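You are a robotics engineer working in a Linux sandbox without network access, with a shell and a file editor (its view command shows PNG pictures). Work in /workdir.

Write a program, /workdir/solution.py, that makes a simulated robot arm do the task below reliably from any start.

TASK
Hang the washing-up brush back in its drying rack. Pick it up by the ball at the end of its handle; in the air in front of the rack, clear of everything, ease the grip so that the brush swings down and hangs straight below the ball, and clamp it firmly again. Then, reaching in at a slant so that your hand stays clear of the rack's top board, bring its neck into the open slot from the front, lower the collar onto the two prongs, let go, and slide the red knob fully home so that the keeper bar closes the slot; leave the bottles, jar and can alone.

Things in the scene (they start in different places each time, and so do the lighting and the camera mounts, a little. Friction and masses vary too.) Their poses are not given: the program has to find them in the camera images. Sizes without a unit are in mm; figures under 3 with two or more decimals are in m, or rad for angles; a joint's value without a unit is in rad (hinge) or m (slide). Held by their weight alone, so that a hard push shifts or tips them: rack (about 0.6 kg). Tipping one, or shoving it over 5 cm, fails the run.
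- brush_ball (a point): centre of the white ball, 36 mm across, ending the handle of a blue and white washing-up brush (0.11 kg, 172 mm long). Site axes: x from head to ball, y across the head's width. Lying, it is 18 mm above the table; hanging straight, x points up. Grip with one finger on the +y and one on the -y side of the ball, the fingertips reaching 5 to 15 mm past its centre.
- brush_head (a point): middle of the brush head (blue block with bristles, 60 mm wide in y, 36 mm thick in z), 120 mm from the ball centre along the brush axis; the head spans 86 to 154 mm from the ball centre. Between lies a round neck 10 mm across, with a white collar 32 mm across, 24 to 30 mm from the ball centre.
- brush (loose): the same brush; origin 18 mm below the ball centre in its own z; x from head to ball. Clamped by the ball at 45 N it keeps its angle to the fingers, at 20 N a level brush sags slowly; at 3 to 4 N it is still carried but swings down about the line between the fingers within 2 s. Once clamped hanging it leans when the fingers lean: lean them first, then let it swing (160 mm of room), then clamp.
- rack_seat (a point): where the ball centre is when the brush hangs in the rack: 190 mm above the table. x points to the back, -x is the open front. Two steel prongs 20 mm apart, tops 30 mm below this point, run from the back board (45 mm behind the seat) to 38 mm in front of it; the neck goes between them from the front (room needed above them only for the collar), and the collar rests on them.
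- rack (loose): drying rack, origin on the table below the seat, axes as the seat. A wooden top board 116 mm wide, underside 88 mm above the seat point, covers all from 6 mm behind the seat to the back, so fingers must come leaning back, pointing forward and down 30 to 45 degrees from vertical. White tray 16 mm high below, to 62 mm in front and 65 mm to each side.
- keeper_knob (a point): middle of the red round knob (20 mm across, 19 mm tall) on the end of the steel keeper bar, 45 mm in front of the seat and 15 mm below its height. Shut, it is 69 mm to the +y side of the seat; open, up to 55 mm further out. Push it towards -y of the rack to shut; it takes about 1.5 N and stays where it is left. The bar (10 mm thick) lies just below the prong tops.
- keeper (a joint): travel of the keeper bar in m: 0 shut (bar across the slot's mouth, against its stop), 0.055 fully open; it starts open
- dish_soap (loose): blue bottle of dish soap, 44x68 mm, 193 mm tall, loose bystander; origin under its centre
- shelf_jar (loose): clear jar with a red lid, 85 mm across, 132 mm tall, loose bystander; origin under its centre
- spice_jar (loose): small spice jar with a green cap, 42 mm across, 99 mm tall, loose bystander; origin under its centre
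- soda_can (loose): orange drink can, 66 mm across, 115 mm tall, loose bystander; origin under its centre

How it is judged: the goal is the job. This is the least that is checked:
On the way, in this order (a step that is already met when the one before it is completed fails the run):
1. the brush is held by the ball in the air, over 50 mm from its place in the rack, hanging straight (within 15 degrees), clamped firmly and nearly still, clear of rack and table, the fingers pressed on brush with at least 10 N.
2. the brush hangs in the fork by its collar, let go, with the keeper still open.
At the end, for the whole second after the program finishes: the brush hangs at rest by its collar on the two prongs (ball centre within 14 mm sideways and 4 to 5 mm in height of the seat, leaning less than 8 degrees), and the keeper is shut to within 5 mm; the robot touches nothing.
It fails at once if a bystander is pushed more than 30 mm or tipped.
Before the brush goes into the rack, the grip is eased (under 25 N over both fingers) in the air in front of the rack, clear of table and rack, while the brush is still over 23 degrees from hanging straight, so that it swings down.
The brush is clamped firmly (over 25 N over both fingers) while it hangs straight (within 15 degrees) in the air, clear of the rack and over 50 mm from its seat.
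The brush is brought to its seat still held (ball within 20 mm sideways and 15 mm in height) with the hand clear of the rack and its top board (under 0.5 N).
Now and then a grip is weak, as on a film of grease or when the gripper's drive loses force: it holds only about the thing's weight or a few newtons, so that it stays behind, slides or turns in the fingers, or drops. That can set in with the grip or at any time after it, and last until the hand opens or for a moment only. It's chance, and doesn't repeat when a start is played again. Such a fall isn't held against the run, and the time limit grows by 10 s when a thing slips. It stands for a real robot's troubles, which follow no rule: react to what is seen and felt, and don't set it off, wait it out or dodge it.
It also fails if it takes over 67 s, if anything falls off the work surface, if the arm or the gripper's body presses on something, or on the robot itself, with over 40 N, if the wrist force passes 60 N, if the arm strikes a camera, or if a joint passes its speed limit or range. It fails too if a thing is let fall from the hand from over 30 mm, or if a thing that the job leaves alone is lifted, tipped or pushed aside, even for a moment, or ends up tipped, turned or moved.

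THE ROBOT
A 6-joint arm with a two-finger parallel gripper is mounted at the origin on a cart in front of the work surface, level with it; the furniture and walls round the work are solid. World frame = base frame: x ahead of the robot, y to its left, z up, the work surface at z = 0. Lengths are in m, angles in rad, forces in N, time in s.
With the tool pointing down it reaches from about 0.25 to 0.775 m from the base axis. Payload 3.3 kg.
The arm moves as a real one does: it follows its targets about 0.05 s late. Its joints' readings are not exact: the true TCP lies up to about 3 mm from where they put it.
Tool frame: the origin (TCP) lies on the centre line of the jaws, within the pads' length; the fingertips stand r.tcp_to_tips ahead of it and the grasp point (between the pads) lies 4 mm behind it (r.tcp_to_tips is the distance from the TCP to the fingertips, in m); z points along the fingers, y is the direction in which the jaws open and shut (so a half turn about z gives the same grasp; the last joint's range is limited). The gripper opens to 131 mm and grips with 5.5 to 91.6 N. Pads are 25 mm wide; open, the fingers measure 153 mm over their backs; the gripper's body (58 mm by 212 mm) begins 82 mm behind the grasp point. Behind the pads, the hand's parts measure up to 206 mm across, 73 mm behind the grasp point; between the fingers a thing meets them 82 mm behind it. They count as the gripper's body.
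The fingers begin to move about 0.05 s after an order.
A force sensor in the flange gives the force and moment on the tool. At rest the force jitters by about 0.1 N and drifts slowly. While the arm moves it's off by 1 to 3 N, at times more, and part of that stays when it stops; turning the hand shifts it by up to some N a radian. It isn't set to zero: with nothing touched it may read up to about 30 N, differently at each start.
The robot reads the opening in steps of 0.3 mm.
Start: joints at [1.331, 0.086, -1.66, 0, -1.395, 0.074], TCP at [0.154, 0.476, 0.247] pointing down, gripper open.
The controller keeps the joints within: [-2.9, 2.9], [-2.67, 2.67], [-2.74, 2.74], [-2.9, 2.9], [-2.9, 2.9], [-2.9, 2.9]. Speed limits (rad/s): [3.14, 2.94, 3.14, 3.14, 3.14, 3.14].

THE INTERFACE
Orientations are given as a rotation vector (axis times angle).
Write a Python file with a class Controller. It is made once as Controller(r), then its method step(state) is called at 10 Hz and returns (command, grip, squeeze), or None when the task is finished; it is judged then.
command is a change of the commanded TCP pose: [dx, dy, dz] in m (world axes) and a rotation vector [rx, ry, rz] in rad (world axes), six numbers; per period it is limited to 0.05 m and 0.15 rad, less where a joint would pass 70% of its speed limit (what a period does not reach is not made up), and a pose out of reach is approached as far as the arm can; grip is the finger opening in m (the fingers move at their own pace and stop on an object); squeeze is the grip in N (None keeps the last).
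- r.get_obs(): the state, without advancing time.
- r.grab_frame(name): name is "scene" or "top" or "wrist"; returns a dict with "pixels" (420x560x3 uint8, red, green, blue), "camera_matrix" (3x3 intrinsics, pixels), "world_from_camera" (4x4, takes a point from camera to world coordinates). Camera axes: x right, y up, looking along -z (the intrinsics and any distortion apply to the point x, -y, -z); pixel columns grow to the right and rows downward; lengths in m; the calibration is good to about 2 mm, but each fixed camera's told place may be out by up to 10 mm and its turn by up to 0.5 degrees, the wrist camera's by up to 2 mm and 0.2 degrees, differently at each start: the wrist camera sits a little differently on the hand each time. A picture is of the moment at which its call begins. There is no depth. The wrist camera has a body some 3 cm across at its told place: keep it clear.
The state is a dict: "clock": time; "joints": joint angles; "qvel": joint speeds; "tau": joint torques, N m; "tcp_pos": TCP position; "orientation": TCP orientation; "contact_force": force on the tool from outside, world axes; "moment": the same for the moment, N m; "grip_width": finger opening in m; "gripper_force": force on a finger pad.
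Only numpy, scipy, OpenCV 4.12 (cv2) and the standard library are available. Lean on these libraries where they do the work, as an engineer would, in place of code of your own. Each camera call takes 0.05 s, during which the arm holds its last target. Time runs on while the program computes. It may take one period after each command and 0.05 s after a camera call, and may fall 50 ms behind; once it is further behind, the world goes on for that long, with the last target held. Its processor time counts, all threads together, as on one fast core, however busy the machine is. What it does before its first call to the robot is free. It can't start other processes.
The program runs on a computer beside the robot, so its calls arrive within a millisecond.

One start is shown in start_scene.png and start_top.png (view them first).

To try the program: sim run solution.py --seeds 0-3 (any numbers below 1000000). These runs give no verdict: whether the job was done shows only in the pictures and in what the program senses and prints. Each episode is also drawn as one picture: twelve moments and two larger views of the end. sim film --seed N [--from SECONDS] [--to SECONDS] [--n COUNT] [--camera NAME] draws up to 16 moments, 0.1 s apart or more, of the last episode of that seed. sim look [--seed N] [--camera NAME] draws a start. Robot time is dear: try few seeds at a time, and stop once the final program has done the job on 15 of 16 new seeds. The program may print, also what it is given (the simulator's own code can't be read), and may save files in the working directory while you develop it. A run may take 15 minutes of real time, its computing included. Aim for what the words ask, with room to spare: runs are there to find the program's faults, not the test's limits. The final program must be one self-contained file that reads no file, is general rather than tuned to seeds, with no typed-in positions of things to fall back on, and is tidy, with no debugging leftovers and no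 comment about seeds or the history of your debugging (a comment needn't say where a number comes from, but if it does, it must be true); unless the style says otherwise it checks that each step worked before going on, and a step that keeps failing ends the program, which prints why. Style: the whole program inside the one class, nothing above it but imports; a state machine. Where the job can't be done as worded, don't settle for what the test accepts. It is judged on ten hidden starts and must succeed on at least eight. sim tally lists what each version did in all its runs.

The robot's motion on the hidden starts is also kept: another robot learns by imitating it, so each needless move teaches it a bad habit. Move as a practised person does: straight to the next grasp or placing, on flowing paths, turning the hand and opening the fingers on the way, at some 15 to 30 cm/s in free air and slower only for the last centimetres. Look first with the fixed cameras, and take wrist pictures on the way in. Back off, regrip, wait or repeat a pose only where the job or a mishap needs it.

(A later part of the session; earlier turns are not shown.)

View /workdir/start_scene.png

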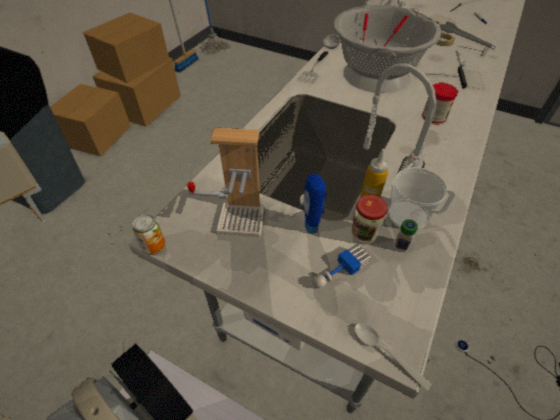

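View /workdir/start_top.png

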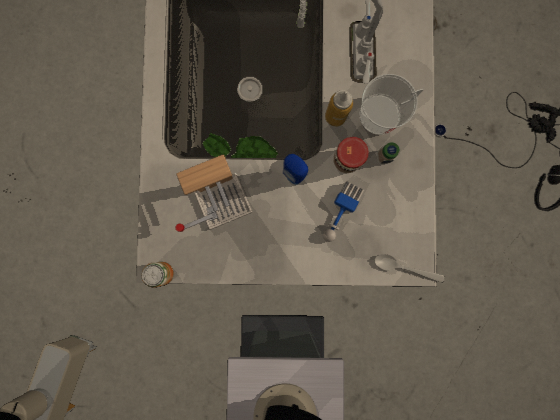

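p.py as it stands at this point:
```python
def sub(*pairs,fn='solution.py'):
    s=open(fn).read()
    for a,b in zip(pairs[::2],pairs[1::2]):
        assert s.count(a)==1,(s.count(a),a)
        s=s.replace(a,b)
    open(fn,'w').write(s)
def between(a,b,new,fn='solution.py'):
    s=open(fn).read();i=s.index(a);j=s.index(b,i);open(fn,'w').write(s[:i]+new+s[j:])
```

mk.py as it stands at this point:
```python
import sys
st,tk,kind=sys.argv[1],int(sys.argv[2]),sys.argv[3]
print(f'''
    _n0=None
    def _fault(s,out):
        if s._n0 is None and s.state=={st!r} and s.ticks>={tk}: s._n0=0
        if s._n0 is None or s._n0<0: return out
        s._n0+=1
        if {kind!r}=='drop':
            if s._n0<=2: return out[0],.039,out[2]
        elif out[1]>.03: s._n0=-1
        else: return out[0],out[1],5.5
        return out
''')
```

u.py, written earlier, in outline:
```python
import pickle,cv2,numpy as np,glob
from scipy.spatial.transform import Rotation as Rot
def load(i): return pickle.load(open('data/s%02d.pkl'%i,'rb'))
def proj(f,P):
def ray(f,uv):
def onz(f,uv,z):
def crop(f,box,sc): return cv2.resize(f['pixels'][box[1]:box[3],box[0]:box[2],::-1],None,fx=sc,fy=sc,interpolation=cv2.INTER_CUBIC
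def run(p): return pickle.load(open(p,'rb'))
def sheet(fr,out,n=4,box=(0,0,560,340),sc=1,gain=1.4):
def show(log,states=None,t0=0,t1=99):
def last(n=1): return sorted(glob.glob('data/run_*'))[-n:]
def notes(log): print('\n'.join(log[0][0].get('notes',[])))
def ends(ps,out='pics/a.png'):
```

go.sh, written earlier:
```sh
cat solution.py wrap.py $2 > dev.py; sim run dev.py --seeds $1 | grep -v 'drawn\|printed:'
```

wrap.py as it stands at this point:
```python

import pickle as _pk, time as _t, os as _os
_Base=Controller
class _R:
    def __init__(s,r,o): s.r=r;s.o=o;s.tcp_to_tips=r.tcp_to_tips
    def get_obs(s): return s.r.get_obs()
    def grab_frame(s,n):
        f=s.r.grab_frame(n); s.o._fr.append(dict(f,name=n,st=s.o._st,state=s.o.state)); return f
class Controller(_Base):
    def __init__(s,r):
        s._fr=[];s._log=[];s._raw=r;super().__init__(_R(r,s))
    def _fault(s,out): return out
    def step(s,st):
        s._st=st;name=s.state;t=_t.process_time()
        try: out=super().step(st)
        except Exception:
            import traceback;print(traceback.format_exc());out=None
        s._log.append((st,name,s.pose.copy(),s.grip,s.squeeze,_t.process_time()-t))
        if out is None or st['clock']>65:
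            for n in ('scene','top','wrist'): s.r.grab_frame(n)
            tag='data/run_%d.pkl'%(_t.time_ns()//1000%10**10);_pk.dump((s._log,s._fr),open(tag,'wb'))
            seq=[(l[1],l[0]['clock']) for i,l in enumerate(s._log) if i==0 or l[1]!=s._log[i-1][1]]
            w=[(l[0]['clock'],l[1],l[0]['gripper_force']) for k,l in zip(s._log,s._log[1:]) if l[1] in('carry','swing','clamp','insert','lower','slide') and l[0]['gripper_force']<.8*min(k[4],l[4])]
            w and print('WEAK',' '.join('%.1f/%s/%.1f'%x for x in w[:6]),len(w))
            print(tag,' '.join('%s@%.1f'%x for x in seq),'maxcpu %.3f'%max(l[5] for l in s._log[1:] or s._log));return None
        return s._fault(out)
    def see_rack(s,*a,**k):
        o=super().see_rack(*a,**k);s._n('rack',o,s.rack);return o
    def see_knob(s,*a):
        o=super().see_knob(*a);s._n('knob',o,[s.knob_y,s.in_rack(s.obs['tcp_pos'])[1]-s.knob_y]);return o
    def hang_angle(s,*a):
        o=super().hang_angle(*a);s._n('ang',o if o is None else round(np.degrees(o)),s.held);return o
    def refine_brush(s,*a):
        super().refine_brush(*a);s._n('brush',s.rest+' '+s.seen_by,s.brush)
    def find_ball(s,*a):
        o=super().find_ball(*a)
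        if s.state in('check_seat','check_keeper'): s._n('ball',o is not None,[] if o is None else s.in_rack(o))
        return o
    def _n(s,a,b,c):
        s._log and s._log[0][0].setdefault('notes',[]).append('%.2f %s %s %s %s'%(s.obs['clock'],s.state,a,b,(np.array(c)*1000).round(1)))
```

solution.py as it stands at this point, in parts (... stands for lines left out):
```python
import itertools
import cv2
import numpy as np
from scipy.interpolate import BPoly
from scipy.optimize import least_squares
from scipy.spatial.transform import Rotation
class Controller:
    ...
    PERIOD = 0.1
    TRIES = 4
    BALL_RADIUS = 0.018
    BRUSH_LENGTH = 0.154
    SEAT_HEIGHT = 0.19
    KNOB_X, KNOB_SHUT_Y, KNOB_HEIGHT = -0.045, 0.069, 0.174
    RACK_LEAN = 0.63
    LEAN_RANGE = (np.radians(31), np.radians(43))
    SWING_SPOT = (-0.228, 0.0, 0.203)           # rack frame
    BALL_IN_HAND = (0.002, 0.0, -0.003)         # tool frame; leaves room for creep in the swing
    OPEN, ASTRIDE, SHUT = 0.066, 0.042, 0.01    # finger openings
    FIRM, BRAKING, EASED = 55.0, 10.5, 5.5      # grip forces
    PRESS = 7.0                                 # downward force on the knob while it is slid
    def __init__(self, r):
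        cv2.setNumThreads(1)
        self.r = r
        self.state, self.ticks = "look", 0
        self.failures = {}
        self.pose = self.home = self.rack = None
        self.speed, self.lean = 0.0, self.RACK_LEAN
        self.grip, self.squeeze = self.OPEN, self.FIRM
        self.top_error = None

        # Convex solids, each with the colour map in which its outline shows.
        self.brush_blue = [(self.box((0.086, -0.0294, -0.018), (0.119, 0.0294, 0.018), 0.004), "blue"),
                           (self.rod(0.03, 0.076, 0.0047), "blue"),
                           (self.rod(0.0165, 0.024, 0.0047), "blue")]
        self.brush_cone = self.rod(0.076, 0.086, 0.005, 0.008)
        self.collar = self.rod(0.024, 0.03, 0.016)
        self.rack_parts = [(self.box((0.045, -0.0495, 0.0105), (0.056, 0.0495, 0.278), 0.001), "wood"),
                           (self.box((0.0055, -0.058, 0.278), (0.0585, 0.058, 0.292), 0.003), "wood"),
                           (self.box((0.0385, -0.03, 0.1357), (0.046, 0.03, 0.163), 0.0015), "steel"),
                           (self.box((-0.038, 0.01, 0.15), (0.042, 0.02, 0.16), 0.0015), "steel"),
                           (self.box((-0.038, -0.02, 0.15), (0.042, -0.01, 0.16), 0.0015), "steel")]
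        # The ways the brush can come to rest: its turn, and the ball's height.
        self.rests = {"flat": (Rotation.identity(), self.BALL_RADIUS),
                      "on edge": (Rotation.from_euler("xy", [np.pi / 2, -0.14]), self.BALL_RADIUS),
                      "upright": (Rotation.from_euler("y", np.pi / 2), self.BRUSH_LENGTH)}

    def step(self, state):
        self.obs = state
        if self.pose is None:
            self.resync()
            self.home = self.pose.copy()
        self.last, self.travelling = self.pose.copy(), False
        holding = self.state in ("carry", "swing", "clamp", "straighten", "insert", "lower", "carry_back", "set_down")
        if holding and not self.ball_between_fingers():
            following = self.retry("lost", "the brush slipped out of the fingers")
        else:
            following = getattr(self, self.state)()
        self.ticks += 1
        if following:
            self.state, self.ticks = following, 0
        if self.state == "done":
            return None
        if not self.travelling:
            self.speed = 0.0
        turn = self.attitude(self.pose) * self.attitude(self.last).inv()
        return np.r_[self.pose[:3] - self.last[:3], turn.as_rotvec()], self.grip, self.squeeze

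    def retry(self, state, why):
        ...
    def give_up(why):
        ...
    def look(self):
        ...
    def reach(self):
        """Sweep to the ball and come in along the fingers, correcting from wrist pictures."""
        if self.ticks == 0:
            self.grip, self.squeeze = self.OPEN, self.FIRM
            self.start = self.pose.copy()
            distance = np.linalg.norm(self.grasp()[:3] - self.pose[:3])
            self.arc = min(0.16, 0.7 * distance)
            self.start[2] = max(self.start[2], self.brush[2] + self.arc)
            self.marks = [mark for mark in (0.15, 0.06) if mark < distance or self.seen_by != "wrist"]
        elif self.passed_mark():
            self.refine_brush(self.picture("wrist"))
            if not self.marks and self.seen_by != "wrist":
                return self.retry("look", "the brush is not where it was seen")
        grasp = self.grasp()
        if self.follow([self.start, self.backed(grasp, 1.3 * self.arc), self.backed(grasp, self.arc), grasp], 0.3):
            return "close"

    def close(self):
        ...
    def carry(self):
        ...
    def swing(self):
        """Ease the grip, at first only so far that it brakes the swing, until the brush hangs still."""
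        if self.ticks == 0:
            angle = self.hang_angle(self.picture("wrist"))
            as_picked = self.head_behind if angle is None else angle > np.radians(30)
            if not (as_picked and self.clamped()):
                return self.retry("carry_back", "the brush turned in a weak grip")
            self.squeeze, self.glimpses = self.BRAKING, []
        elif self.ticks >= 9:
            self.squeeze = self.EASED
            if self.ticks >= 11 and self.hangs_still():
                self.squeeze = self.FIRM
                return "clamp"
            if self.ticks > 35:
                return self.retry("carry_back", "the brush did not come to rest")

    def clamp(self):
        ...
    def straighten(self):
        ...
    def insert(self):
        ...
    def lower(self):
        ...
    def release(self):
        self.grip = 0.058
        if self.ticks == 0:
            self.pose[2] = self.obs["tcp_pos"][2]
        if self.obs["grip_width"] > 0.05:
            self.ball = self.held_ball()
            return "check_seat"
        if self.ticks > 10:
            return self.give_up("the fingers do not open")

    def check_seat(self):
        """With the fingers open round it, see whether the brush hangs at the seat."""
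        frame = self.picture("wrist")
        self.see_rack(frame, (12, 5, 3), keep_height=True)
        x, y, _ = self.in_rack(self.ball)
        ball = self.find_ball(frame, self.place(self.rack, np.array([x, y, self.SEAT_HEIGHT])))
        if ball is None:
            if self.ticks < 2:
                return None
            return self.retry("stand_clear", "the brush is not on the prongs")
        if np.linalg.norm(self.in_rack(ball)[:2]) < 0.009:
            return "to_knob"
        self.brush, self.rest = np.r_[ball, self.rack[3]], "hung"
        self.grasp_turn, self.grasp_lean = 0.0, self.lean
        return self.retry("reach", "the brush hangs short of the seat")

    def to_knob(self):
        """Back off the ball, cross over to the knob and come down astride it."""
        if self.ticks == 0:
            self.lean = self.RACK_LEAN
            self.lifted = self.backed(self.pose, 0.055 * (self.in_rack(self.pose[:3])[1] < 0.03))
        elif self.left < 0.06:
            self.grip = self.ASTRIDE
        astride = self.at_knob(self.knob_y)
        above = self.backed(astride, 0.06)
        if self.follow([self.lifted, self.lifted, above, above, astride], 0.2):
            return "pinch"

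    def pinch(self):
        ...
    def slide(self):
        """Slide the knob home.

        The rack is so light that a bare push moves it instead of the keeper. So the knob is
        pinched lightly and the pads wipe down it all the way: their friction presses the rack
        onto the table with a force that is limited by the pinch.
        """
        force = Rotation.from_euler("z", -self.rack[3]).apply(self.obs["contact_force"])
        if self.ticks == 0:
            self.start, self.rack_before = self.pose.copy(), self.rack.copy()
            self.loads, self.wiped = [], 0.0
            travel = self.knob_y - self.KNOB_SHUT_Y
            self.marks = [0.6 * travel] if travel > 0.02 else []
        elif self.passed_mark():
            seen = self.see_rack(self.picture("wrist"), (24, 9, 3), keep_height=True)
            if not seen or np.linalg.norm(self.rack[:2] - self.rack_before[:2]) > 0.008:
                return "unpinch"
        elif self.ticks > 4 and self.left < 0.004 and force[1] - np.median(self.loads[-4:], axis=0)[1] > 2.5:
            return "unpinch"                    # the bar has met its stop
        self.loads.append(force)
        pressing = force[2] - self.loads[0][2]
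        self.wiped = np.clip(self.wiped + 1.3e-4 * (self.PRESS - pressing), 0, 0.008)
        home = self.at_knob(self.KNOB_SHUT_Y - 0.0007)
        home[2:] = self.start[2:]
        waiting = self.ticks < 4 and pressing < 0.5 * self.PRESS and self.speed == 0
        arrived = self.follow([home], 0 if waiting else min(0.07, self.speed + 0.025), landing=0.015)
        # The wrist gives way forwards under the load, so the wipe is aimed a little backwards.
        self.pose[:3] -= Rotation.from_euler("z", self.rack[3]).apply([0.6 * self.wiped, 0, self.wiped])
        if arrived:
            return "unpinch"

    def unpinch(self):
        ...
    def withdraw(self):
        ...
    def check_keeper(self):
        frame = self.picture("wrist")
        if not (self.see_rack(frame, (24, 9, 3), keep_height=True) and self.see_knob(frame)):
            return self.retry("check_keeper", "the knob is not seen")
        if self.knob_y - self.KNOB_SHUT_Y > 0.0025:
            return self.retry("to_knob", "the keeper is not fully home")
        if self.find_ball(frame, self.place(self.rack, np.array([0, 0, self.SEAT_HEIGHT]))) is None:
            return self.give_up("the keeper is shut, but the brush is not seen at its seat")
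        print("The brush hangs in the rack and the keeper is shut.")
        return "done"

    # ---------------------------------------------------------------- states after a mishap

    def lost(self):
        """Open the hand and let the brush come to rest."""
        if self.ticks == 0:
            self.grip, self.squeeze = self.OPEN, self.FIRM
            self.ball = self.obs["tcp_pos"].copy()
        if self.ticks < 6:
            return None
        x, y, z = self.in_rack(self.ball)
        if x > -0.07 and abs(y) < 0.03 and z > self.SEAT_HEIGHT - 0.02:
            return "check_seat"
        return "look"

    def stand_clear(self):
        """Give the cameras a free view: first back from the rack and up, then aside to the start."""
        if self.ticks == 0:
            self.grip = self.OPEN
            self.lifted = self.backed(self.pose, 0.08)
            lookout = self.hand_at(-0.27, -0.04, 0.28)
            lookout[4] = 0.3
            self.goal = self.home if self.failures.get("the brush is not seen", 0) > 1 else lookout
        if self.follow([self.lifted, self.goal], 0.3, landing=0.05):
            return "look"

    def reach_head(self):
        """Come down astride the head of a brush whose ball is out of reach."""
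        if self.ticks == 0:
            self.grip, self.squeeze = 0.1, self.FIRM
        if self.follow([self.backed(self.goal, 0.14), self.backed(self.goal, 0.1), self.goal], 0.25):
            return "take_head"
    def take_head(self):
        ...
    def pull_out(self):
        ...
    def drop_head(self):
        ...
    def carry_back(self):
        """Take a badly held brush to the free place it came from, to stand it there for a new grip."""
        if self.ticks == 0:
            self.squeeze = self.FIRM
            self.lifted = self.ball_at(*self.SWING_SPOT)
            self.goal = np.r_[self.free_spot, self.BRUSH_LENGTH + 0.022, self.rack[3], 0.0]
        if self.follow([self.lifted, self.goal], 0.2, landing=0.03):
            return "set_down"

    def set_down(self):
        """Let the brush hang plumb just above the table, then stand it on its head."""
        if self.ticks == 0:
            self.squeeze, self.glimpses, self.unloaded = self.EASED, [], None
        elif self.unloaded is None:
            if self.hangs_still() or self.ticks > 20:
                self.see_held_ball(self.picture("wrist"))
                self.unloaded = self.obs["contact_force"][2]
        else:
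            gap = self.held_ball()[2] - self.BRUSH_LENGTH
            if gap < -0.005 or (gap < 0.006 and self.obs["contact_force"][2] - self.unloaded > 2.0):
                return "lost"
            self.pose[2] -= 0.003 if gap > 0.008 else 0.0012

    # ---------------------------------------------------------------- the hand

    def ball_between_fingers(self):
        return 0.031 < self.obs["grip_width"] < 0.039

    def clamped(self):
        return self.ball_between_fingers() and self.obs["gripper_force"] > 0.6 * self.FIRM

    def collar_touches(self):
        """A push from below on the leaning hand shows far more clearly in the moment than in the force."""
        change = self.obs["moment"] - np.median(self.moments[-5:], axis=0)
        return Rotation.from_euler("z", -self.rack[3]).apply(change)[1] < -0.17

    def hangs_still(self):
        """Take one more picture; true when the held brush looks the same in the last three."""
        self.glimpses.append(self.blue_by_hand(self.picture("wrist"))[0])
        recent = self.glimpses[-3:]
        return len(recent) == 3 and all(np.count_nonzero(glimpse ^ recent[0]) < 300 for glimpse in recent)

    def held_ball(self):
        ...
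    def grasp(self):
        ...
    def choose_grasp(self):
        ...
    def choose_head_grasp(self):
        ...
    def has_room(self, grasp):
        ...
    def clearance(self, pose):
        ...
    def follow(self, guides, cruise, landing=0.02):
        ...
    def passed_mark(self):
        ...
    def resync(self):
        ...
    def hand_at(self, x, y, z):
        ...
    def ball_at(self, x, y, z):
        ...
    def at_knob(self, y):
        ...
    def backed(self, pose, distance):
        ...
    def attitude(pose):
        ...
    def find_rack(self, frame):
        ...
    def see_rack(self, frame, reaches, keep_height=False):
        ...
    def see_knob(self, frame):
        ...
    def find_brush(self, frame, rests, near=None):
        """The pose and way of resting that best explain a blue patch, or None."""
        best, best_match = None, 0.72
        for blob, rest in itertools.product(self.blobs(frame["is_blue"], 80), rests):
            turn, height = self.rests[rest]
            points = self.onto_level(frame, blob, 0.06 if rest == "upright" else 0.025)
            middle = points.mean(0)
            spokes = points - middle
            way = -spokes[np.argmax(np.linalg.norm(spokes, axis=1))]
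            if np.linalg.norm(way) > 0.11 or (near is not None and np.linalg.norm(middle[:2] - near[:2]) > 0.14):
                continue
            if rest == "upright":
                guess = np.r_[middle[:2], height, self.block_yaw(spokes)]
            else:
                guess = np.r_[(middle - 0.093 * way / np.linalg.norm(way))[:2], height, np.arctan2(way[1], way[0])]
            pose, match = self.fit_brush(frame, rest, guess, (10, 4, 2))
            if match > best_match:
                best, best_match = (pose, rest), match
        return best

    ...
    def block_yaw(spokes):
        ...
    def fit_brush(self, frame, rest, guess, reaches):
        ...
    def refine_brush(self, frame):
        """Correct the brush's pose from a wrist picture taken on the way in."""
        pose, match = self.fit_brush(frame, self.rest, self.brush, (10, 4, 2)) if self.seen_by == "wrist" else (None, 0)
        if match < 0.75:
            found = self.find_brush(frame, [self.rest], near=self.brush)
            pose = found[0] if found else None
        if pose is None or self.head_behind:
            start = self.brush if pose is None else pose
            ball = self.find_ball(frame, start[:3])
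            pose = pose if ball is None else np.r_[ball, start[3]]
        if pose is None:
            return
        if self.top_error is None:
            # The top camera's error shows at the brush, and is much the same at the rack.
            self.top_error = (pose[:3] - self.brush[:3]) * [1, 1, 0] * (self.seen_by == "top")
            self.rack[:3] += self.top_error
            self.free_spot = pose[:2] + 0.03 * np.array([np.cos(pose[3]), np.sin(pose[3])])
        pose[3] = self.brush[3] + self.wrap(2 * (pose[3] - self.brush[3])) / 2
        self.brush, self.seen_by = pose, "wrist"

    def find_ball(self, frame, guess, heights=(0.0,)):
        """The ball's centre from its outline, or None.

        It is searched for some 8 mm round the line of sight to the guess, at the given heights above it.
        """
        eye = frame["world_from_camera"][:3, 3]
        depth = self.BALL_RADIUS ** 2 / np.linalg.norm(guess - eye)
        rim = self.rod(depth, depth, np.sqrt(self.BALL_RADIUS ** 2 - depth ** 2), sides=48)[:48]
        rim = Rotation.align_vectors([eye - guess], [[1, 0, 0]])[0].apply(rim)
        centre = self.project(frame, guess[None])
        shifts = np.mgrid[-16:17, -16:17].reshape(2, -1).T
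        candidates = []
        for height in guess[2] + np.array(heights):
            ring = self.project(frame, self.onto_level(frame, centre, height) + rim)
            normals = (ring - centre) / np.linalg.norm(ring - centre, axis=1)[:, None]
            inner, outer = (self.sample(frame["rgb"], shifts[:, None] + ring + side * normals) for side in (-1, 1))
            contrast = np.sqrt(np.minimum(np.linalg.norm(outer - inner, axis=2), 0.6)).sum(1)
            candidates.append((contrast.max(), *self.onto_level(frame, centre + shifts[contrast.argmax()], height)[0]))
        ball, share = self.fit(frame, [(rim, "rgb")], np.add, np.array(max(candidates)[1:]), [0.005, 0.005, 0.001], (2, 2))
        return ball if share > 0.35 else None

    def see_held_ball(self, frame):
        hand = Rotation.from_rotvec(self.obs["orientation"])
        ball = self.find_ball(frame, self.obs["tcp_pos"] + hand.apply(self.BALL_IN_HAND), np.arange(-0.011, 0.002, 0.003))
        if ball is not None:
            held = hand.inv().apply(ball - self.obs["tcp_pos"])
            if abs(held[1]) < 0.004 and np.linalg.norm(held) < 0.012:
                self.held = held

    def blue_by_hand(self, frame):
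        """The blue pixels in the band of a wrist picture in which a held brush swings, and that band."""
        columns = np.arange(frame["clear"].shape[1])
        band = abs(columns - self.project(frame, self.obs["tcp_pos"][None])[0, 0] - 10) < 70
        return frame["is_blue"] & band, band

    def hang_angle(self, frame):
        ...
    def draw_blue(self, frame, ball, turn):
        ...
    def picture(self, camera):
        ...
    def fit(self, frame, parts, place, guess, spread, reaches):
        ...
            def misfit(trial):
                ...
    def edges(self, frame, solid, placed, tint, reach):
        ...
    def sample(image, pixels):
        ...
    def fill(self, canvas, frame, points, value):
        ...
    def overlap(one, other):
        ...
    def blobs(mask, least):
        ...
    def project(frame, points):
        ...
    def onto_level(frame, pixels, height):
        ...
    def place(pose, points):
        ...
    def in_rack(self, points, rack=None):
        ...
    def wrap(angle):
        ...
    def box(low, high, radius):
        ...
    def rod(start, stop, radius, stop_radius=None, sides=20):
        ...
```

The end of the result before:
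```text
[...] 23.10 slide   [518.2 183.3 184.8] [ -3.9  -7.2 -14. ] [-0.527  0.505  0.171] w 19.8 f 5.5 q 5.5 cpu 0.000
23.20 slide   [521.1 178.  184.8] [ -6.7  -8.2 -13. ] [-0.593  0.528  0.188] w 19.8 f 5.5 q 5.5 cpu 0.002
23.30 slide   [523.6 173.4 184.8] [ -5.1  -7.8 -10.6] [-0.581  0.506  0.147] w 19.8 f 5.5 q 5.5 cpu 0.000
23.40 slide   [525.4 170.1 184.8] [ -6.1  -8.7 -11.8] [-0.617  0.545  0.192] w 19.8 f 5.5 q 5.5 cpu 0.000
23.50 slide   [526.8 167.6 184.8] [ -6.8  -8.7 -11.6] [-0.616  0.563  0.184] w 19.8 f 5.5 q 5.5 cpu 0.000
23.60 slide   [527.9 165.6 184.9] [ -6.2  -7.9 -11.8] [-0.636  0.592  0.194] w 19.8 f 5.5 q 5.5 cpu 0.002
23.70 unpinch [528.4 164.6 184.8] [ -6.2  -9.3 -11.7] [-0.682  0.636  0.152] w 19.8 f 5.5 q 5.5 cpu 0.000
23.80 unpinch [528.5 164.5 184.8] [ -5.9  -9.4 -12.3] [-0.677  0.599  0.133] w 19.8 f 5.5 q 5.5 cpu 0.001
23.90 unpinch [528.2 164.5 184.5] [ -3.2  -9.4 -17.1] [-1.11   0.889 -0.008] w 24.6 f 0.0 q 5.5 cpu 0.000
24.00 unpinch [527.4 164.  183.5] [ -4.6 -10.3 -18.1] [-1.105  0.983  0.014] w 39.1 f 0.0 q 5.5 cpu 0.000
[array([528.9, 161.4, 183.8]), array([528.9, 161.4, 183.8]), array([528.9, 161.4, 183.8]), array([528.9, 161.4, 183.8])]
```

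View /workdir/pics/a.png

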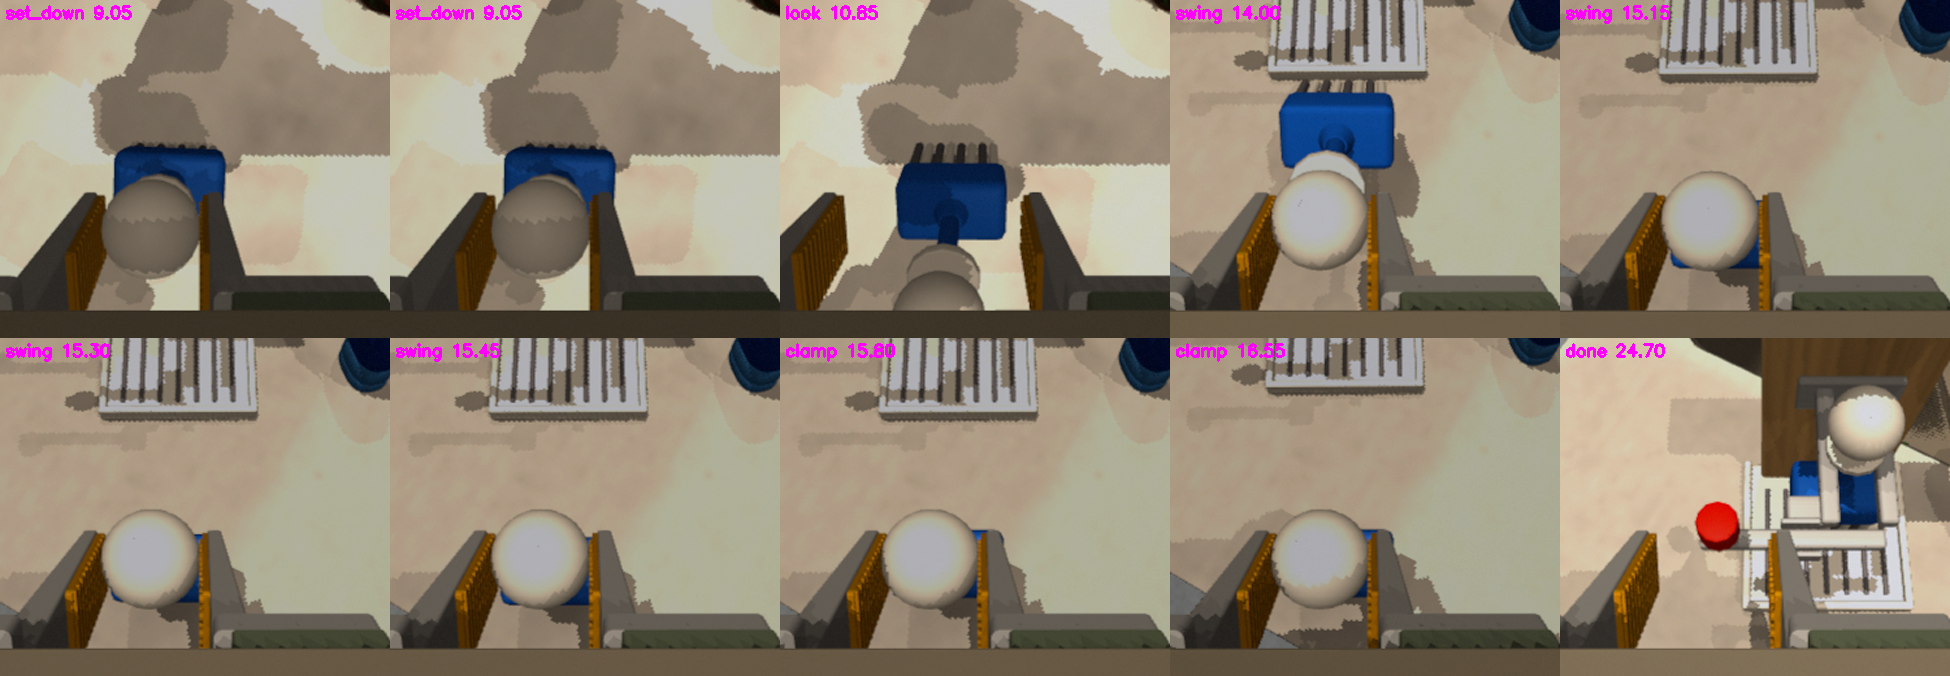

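```bash
cd /workdir; sim film --seed 22 --from 9.9 --to 12.4 --n 16 --camera wrist
```

```text
picture: /workdir/pics/part_0_22.png
```

View /workdir/pics/part_0_22.png

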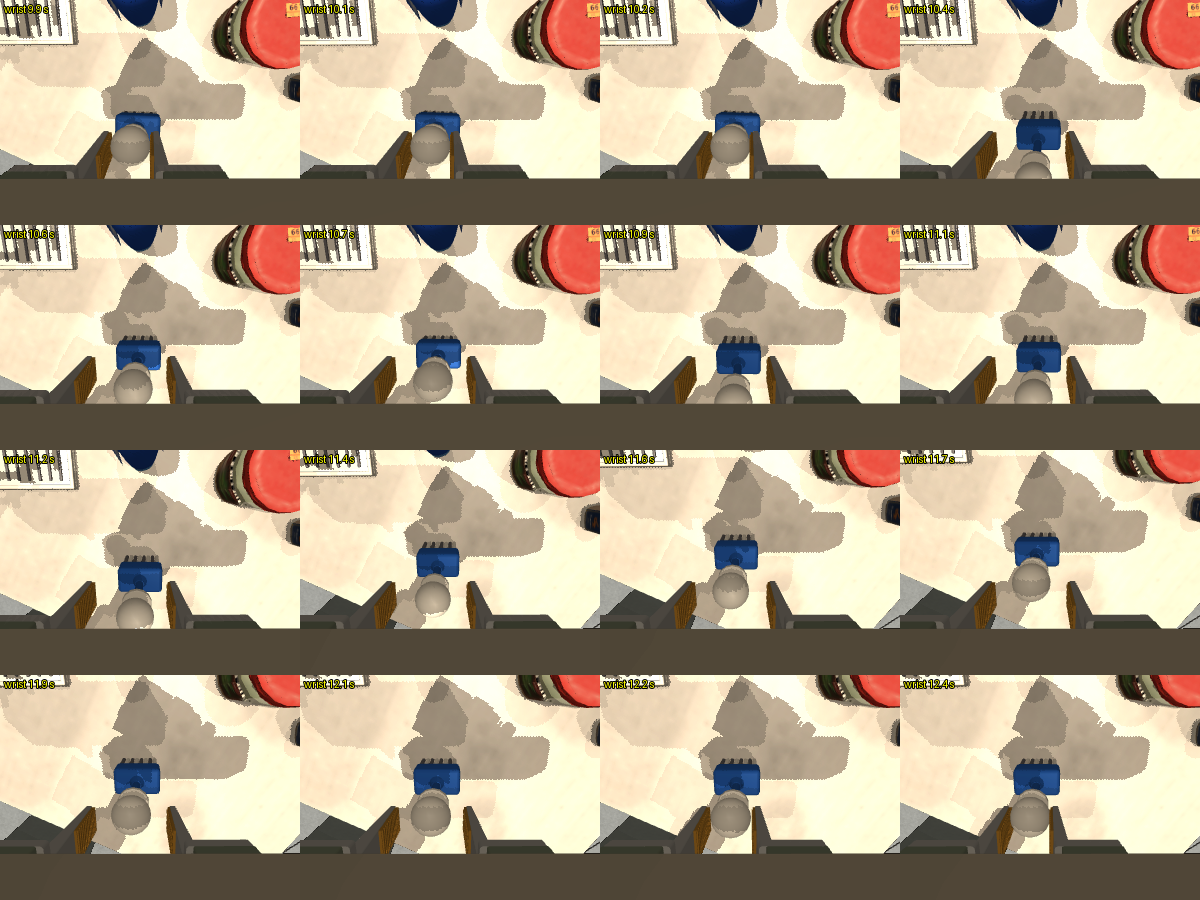

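```bash
cd /workdir; python3 - <<'E'
from p import *
between('    def find_ball(','    def blue_by_hand','''    def find_ball(self, frame, guesses):
        """The ball's centre from its outline, searched for some 8 mm round each guess; or None."""
        eye = frame["world_from_camera"][:3, 3]
        shifts = np.mgrid[-16:17, -16:17].reshape(2, -1).T
        candidates = []
        for guess in guesses:
            depth = self.BALL_RADIUS ** 2 / np.linalg.norm(guess - eye)
            rim = self.rod(depth, depth, np.sqrt(self.BALL_RADIUS ** 2 - depth ** 2), sides=48)[:48]
            rim = Rotation.align_vectors([eye - guess], [[1, 0, 0]])[0].apply(rim)
            centre, ring = self.project(frame, guess[None]), self.project(frame, guess + rim)
            normals = (ring - centre) / np.linalg.norm(ring - centre, axis=1)[:, None]
            inner, outer = (self.sample(frame["rgb"], shifts[:, None] + ring + side * normals) for side in (-1, 1))
            contrast = np.sqrt(np.minimum(np.linalg.norm(outer - inner, axis=2), 0.6)).sum(1)
            candidates.append((contrast.max(), self.onto_level(frame, centre + shifts[contrast.argmax()], guess[2])[0], rim))
        _, guess, rim = max(candidates, key=lambda candidate: candidate[0])
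        ball, share = self.fit(frame, [(rim, "rgb")], np.add, guess, [0.005, 0.005, 0.001], (2, 2))
        return ball if share > 0.35 else None

    def find_hung_ball(self, frame, places):
        """The ball of a brush that hangs on the prongs near one of the places along the slot; or None."""
        return self.find_ball(frame, self.place(self.rack, np.array([(x, 0, self.SEAT_HEIGHT) for x in places])))

    def see_held_ball(self, frame):
        """Update where the ball sits in the hand; it can only have crept downwards."""
        hand = Rotation.from_rotvec(self.obs["orientation"])
        picked = self.obs["tcp_pos"] + hand.apply(self.BALL_IN_HAND)
        ball = self.find_ball(frame, picked - np.outer(np.arange(-0.001, 0.012, 0.003), [0, 0, 1]))
        if ball is not None:
            held = hand.inv().apply(ball - self.obs["tcp_pos"])
            if abs(held[1]) < 0.004 and np.linalg.norm(held) < 0.012:
                self.held = held

''')
between('    def check_seat(','    def to_knob','''    def check_seat(self):
        """With the fingers open round it, see whether the brush hangs at the seat."""
        frame = self.picture("wrist")
        self.see_rack(frame, (12, 5, 3), keep_height=True)
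        ball = self.find_hung_ball(frame, [0])
        if ball is not None and np.linalg.norm(self.in_rack(ball)[:2]) < 0.008:
            return "to_knob"
        return self.retry("search_slot", "the brush is not seen at the seat")

''')
between('    def lost(','    def stand_clear','''    def lost(self):
        """Open the hand and let the brush come to rest."""
        if self.ticks == 0:
            self.grip, self.glimpses = self.OPEN, []
        if self.ticks < 4 or not (self.is_still() or self.ticks > 16):
            return None
        x, y, z = self.in_rack(self.obs["tcp_pos"])
        return "search_slot" if x > -0.07 and abs(y) < 0.03 and z > self.SEAT_HEIGHT - 0.02 else "look"

    def search_slot(self):
        """Back off until the whole slot is in view, and take the brush again if the prongs caught it."""
        self.grip = self.OPEN
        if not self.follow([self.hand_at(-0.05, 0, self.SEAT_HEIGHT + 0.03)], 0.15):
            return None
        frame = self.picture("wrist")
        self.see_rack(frame, (24, 9, 3), keep_height=True)
        ball = self.find_hung_ball(frame, np.arange(-0.04, 0.02, 0.012))
        if ball is None or abs(self.in_rack(ball)[2] - self.SEAT_HEIGHT) > 0.006:
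            return "stand_clear"
        self.brush, self.rest, self.seen_by = np.r_[ball, self.rack[3]], "hung", "wrist"
        self.grasp_turn, self.grasp_lean = 0.0, self.lean
        return "reach"

''')
between('    def set_down(','    # ---------------------------------------------------------------- the hand','''    def let_hang(self):
        """Let the brush hang just above the table, and see how far off plumb it stops."""
        if self.ticks == 0:
            self.squeeze, self.glimpses = self.EASED, []
        elif self.is_still() or self.ticks > 20:
            self.squeeze = self.FIRM
            frame = self.picture("wrist")
            self.see_held_ball(frame)
            self.goal[4] -= np.clip(self.hang_angle(frame) or 0, -0.25, 0.25)
            self.goal[2] = self.table + self.BRUSH_LENGTH + 0.006 + self.obs["tcp_pos"][2] - self.held_ball()[2]
            return "level_off"

    def level_off(self):
        if self.follow([self.goal], 0.1):
            return "set_down"

    def set_down(self):
        """Stand the brush on its head."""
        if self.ticks == 0:
            self.unloaded = self.obs["contact_force"][2]
        if self.obs["contact_force"][2] - self.unloaded > 2.5 or self.pose[2] < self.goal[2] - 0.014:
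            return "lost"
        self.pose[2] -= 0.001

''')
s=open('solution.py').read().replace('self.hangs_still()','self.is_still()').replace('def hangs_still','def is_still');open('solution.py','w').write(s)
sub('''landing=0.03):
            return "set_down"''','''landing=0.03):
            return "let_hang"''','"carry_back", "set_down")','"carry_back", "let_hang", "level_off", "set_down")',
'true when the held brush looks the same','true when the brush by the hand looks the same',
'''            self.ball = self.held_ball()
''','',
'self.find_ball(frame, self.place(self.rack, np.array([0, 0, self.SEAT_HEIGHT]))) is None','self.find_hung_ball(frame, [0]) is None',
'self.find_ball(frame, start[:3])','self.find_ball(frame, [start[:3]])',
'if pose is None or self.head_behind:','if pose is None or self.head_behind or self.rest == "upright":',
'''            self.marks = [mark for mark in (0.15, 0.06) if mark < distance or self.seen_by != "wrist"]
''','''            self.marks = [mark for mark in (0.15, 0.06) if mark < distance or self.seen_by != "wrist"]
            if self.rest == "hung":
                self.marks = []
''',
'''            self.free_spot =''','''            self.table = pose[2] - self.BALL_RADIUS
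            self.free_spot =''',
'        self.top_error = None\n','        self.top_error, self.table = None, 0.0\n',
'''            turn, height = self.rests[rest]
''','''            height = self.table + self.rests[rest][1]
''',
'''        elif self.ticks > 4 and self.left < 0.004 and force[1] - np.median(self.loads[-4:], axis=0)[1] > 2.5:
            return "unpinch"                    # the bar has met its stop
''','''        elif self.ticks > 4:
            to_go = self.in_rack(self.obs["tcp_pos"])[1] - self.held[1] - self.KNOB_SHUT_Y
            at_stop = force[1] - np.median(self.loads[-4:], axis=0)[1] > 2.5
            if to_go < (0.003 if at_stop else 0.0003):
                return "unpinch"
''','self.at_knob(self.KNOB_SHUT_Y - 0.0007)','self.at_knob(self.KNOB_SHUT_Y - 0.004)       # aimed past the stop, as the loaded arm falls short',
'self.speed + 0.025), landing=0.015)','self.speed + 0.025), landing=0.006)','KNOB_SHUT_Y > 0.0025','KNOB_SHUT_Y > 0.0022')
sub("in('check_seat','check_keeper')","in('check_seat','check_keeper','search_slot')",fn='wrap.py')
E
f(){ python3 mk.py $2 $3 $4 > f.txt; echo "== $*"; sh go.sh $1 f.txt; }
f 21 insert 14 drop; f 23 carry 4 weak; f 24 clamp 1 drop; f 25 insert 9 drop; python3 -c "
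from u import *
summ(last(4));ends(last(4))"
```

View /workdir/pics/a.png

```text
== 21 insert 14 drop
seed 21: ran (21.2 s)
  peaks (forces smoothed over 0.04 s; joint_speed as a share of its limit): {'wrist_N': 12.18, 'joint_speed': 0.28}
    10.2 s: the brush slipped out of the fingers
    The brush hangs in the rack and the keeper is shut.
    WEAK 9.9/insert/0.0 10.0/insert/0.0 10.1/insert/0.0 10.2/insert/1.6 4
    data/run_8110450729.pkl look@0.0 reach@0.1 close@4.0 carry@4.5 swing@6.5 clamp@8.1 insert@8.4 lost@10.3 search_slot@11.2 reach@12.1 close@12.9 insert@13.3 lower@14.2 release@14.7 check_seat@15.0 to_knob@15.2 pinch@16.9 slide@17.1 unpinch@18.7 withdraw@19.1 check_keeper@19.7 maxcpu 0.120
1 run
== 23 carry 4 weak
seed 23: ran (27.67 s, 0.07 s of it while the program computed)
  peaks (forces smoothed over 0.04 s; joint_speed as a share of its limit): {'wrist_N': 12.07, 'joint_speed': 0.28}
    6.7 s: the brush turned in a weak grip
    The brush hangs in the rack and the keeper is shut.
    WEAK 5.0/carry/5.5 5.0/carry/5.5 5.2/carry/5.5 5.2/carry/5.5 5.3/carry/5.5 5.5/carry/5.5 23
    data/run_8187616303.pkl look@0.0 reach@0.1 close@4.2 carry@4.5 swing@6.7 carry_back@6.8 let_hang@9.0 level_off@9.6 set_down@10.5 lost@11.4 look@12.2 reach@12.5 close@13.6 carry@14.0 swing@16.0 clamp@18.0 insert@18.4 lower@20.6 release@21.2 check_seat@21.5 to_knob@21.6 pinch@23.3 slide@23.6 unpinch@25.2 withdraw@25.6 check_keeper@26.2 maxcpu 0.410
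1 run
== 24 clamp 1 drop
seed 24: ran (15.75 s)
  peaks (forces smoothed over 0.04 s; joint_speed as a share of its limit): {'wrist_N': 4.0, 'joint_speed': 0.33}
    8.0 s: the brush slipped out of the fingers
    8.9 s: the brush is not seen
    10.2 s: the brush is not seen
    13.1 s: the brush is not seen
    Stopped: the brush is not seen (4 times)
    WEAK 4.8/carry/15.7 7.7/clamp/0.0 7.8/clamp/0.0 7.8/clamp/0.0 8.0/clamp/0.0 5
    data/run_8243570057.pkl look@0.0 reach@0.1 close@3.9 carry@4.2 swing@6.0 clamp@7.5 lost@8.1 look@8.9 stand_clear@9.2 look@10.2 stand_clear@10.5 look@13.1 stand_clear@13.3 look@14.2 maxcpu 0.359
1 run
== 25 insert 9 drop
seed 25: ran (27.75 s)
  peaks (forces smoothed over 0.04 s; joint_speed as a share of its limit): {'wrist_N': 11.47, 'joint_speed': 0.46}
    9.6 s: the brush slipped out of the fingers
    10.5 s: the brush is not seen
    The brush hangs in the rack and the keeper is shut.
    WEAK 9.4/insert/0.0 9.6/insert/0.0 2
    data/run_8317245049.pkl look@0.0 reach@0.1 close@4.0 carry@4.5 swing@6.3 clamp@8.1 insert@8.4 lost@9.7 look@10.5 stand_clear@10.8 look@12.2 reach@12.3 close@14.5 carry@14.9 swing@16.4 clamp@18.0 insert@18.4 lower@20.6 release@21.2 check_seat@21.6 to_knob@21.7 pinch@23.4 slide@23.7 unpinch@25.2 withdraw@25.6 check_keeper@26.2 maxcpu 0.406
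1 run
data/run_8110450729.pkl
   ang ['110', '-2']
   held ['[ 2.  0. -3.]', '[-1.4 -0.4 -0. ]', '[ 2.  0. -3.]', '[-1.4 -0.4 -0. ]']
   15.00 check_seat rack False [620.4 168.3   4.6 338.3]
   15.00 check_seat ball True [  1.6  -0.4 191.7]
   19.70 check_keeper rack True [621.3 168.1   4.6 333.7]
   19.70 check_keeper knob True [69.5 -1.9]
   19.70 check_keeper ball True [  4.6  -0.3 187.4]
   press [ 0. -2. -3.  4. 11. 12. 12. 12. 12. 12.  8. 10. 11. 11.  9.]
   q5max -0.45 vmax 0.87 in reach
data/run_8187616303.pkl
   ang ['9', '-12', '36', '3']
   held ['[ 2.  0. -3.]', '[-0.1 -0.2  0.6]', '[ 2.  0. -3.]', '[-0.3  0.1  1.5]']
   21.47 check_seat rack True [614.6 171.7   4.5 345.6]
   21.47 check_seat ball True [1.000e-01 0.000e+00 1.897e+02]
   26.17 check_keeper rack True [614.9 171.7   4.5 339. ]
   26.17 check_keeper knob True [69.4 -1.9]
   26.17 check_keeper ball True [  0.9  -0.6 187.9]
   press [ 0. -2. -2.  4. 11. 12. 12. 12. 12. 12. 10. 11. 10. 11. 12.]
   q5max -0.48 vmax 0.88 in reach
data/run_8243570057.pkl
   ang ['100']
   held ['[ 2.  0. -3.]', '[ 2.  0. -3.]']
   q5max -0.67 vmax 1.04 in stand_clear
data/run_8317245049.pkl
   ang ['120', '3', '40', '6']
   held ['[ 2.  0. -3.]', '[-0.8 -1.5 -0.8]', '[ 2.  0. -3.]', '[ 0.5 -1.8 -1.7]']
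   21.55 check_seat rack False [588.6 103.1   3.1 422.3]
   21.55 check_seat ball True [  0.9  -1.3 190.3]
   26.25 check_keeper rack True [589.1 102.6   3.1 424.8]
   26.25 check_keeper knob True [69.2 -4.1]
   26.25 check_keeper ball True [  1.9  -1.4 188.6]
   press [ 0. -2. -3.  4.  9. 11.  2.  4.  7.  6.  7.  7.  8.  8.  8.]
   q5max -0.50 vmax 1.44 in carry
```

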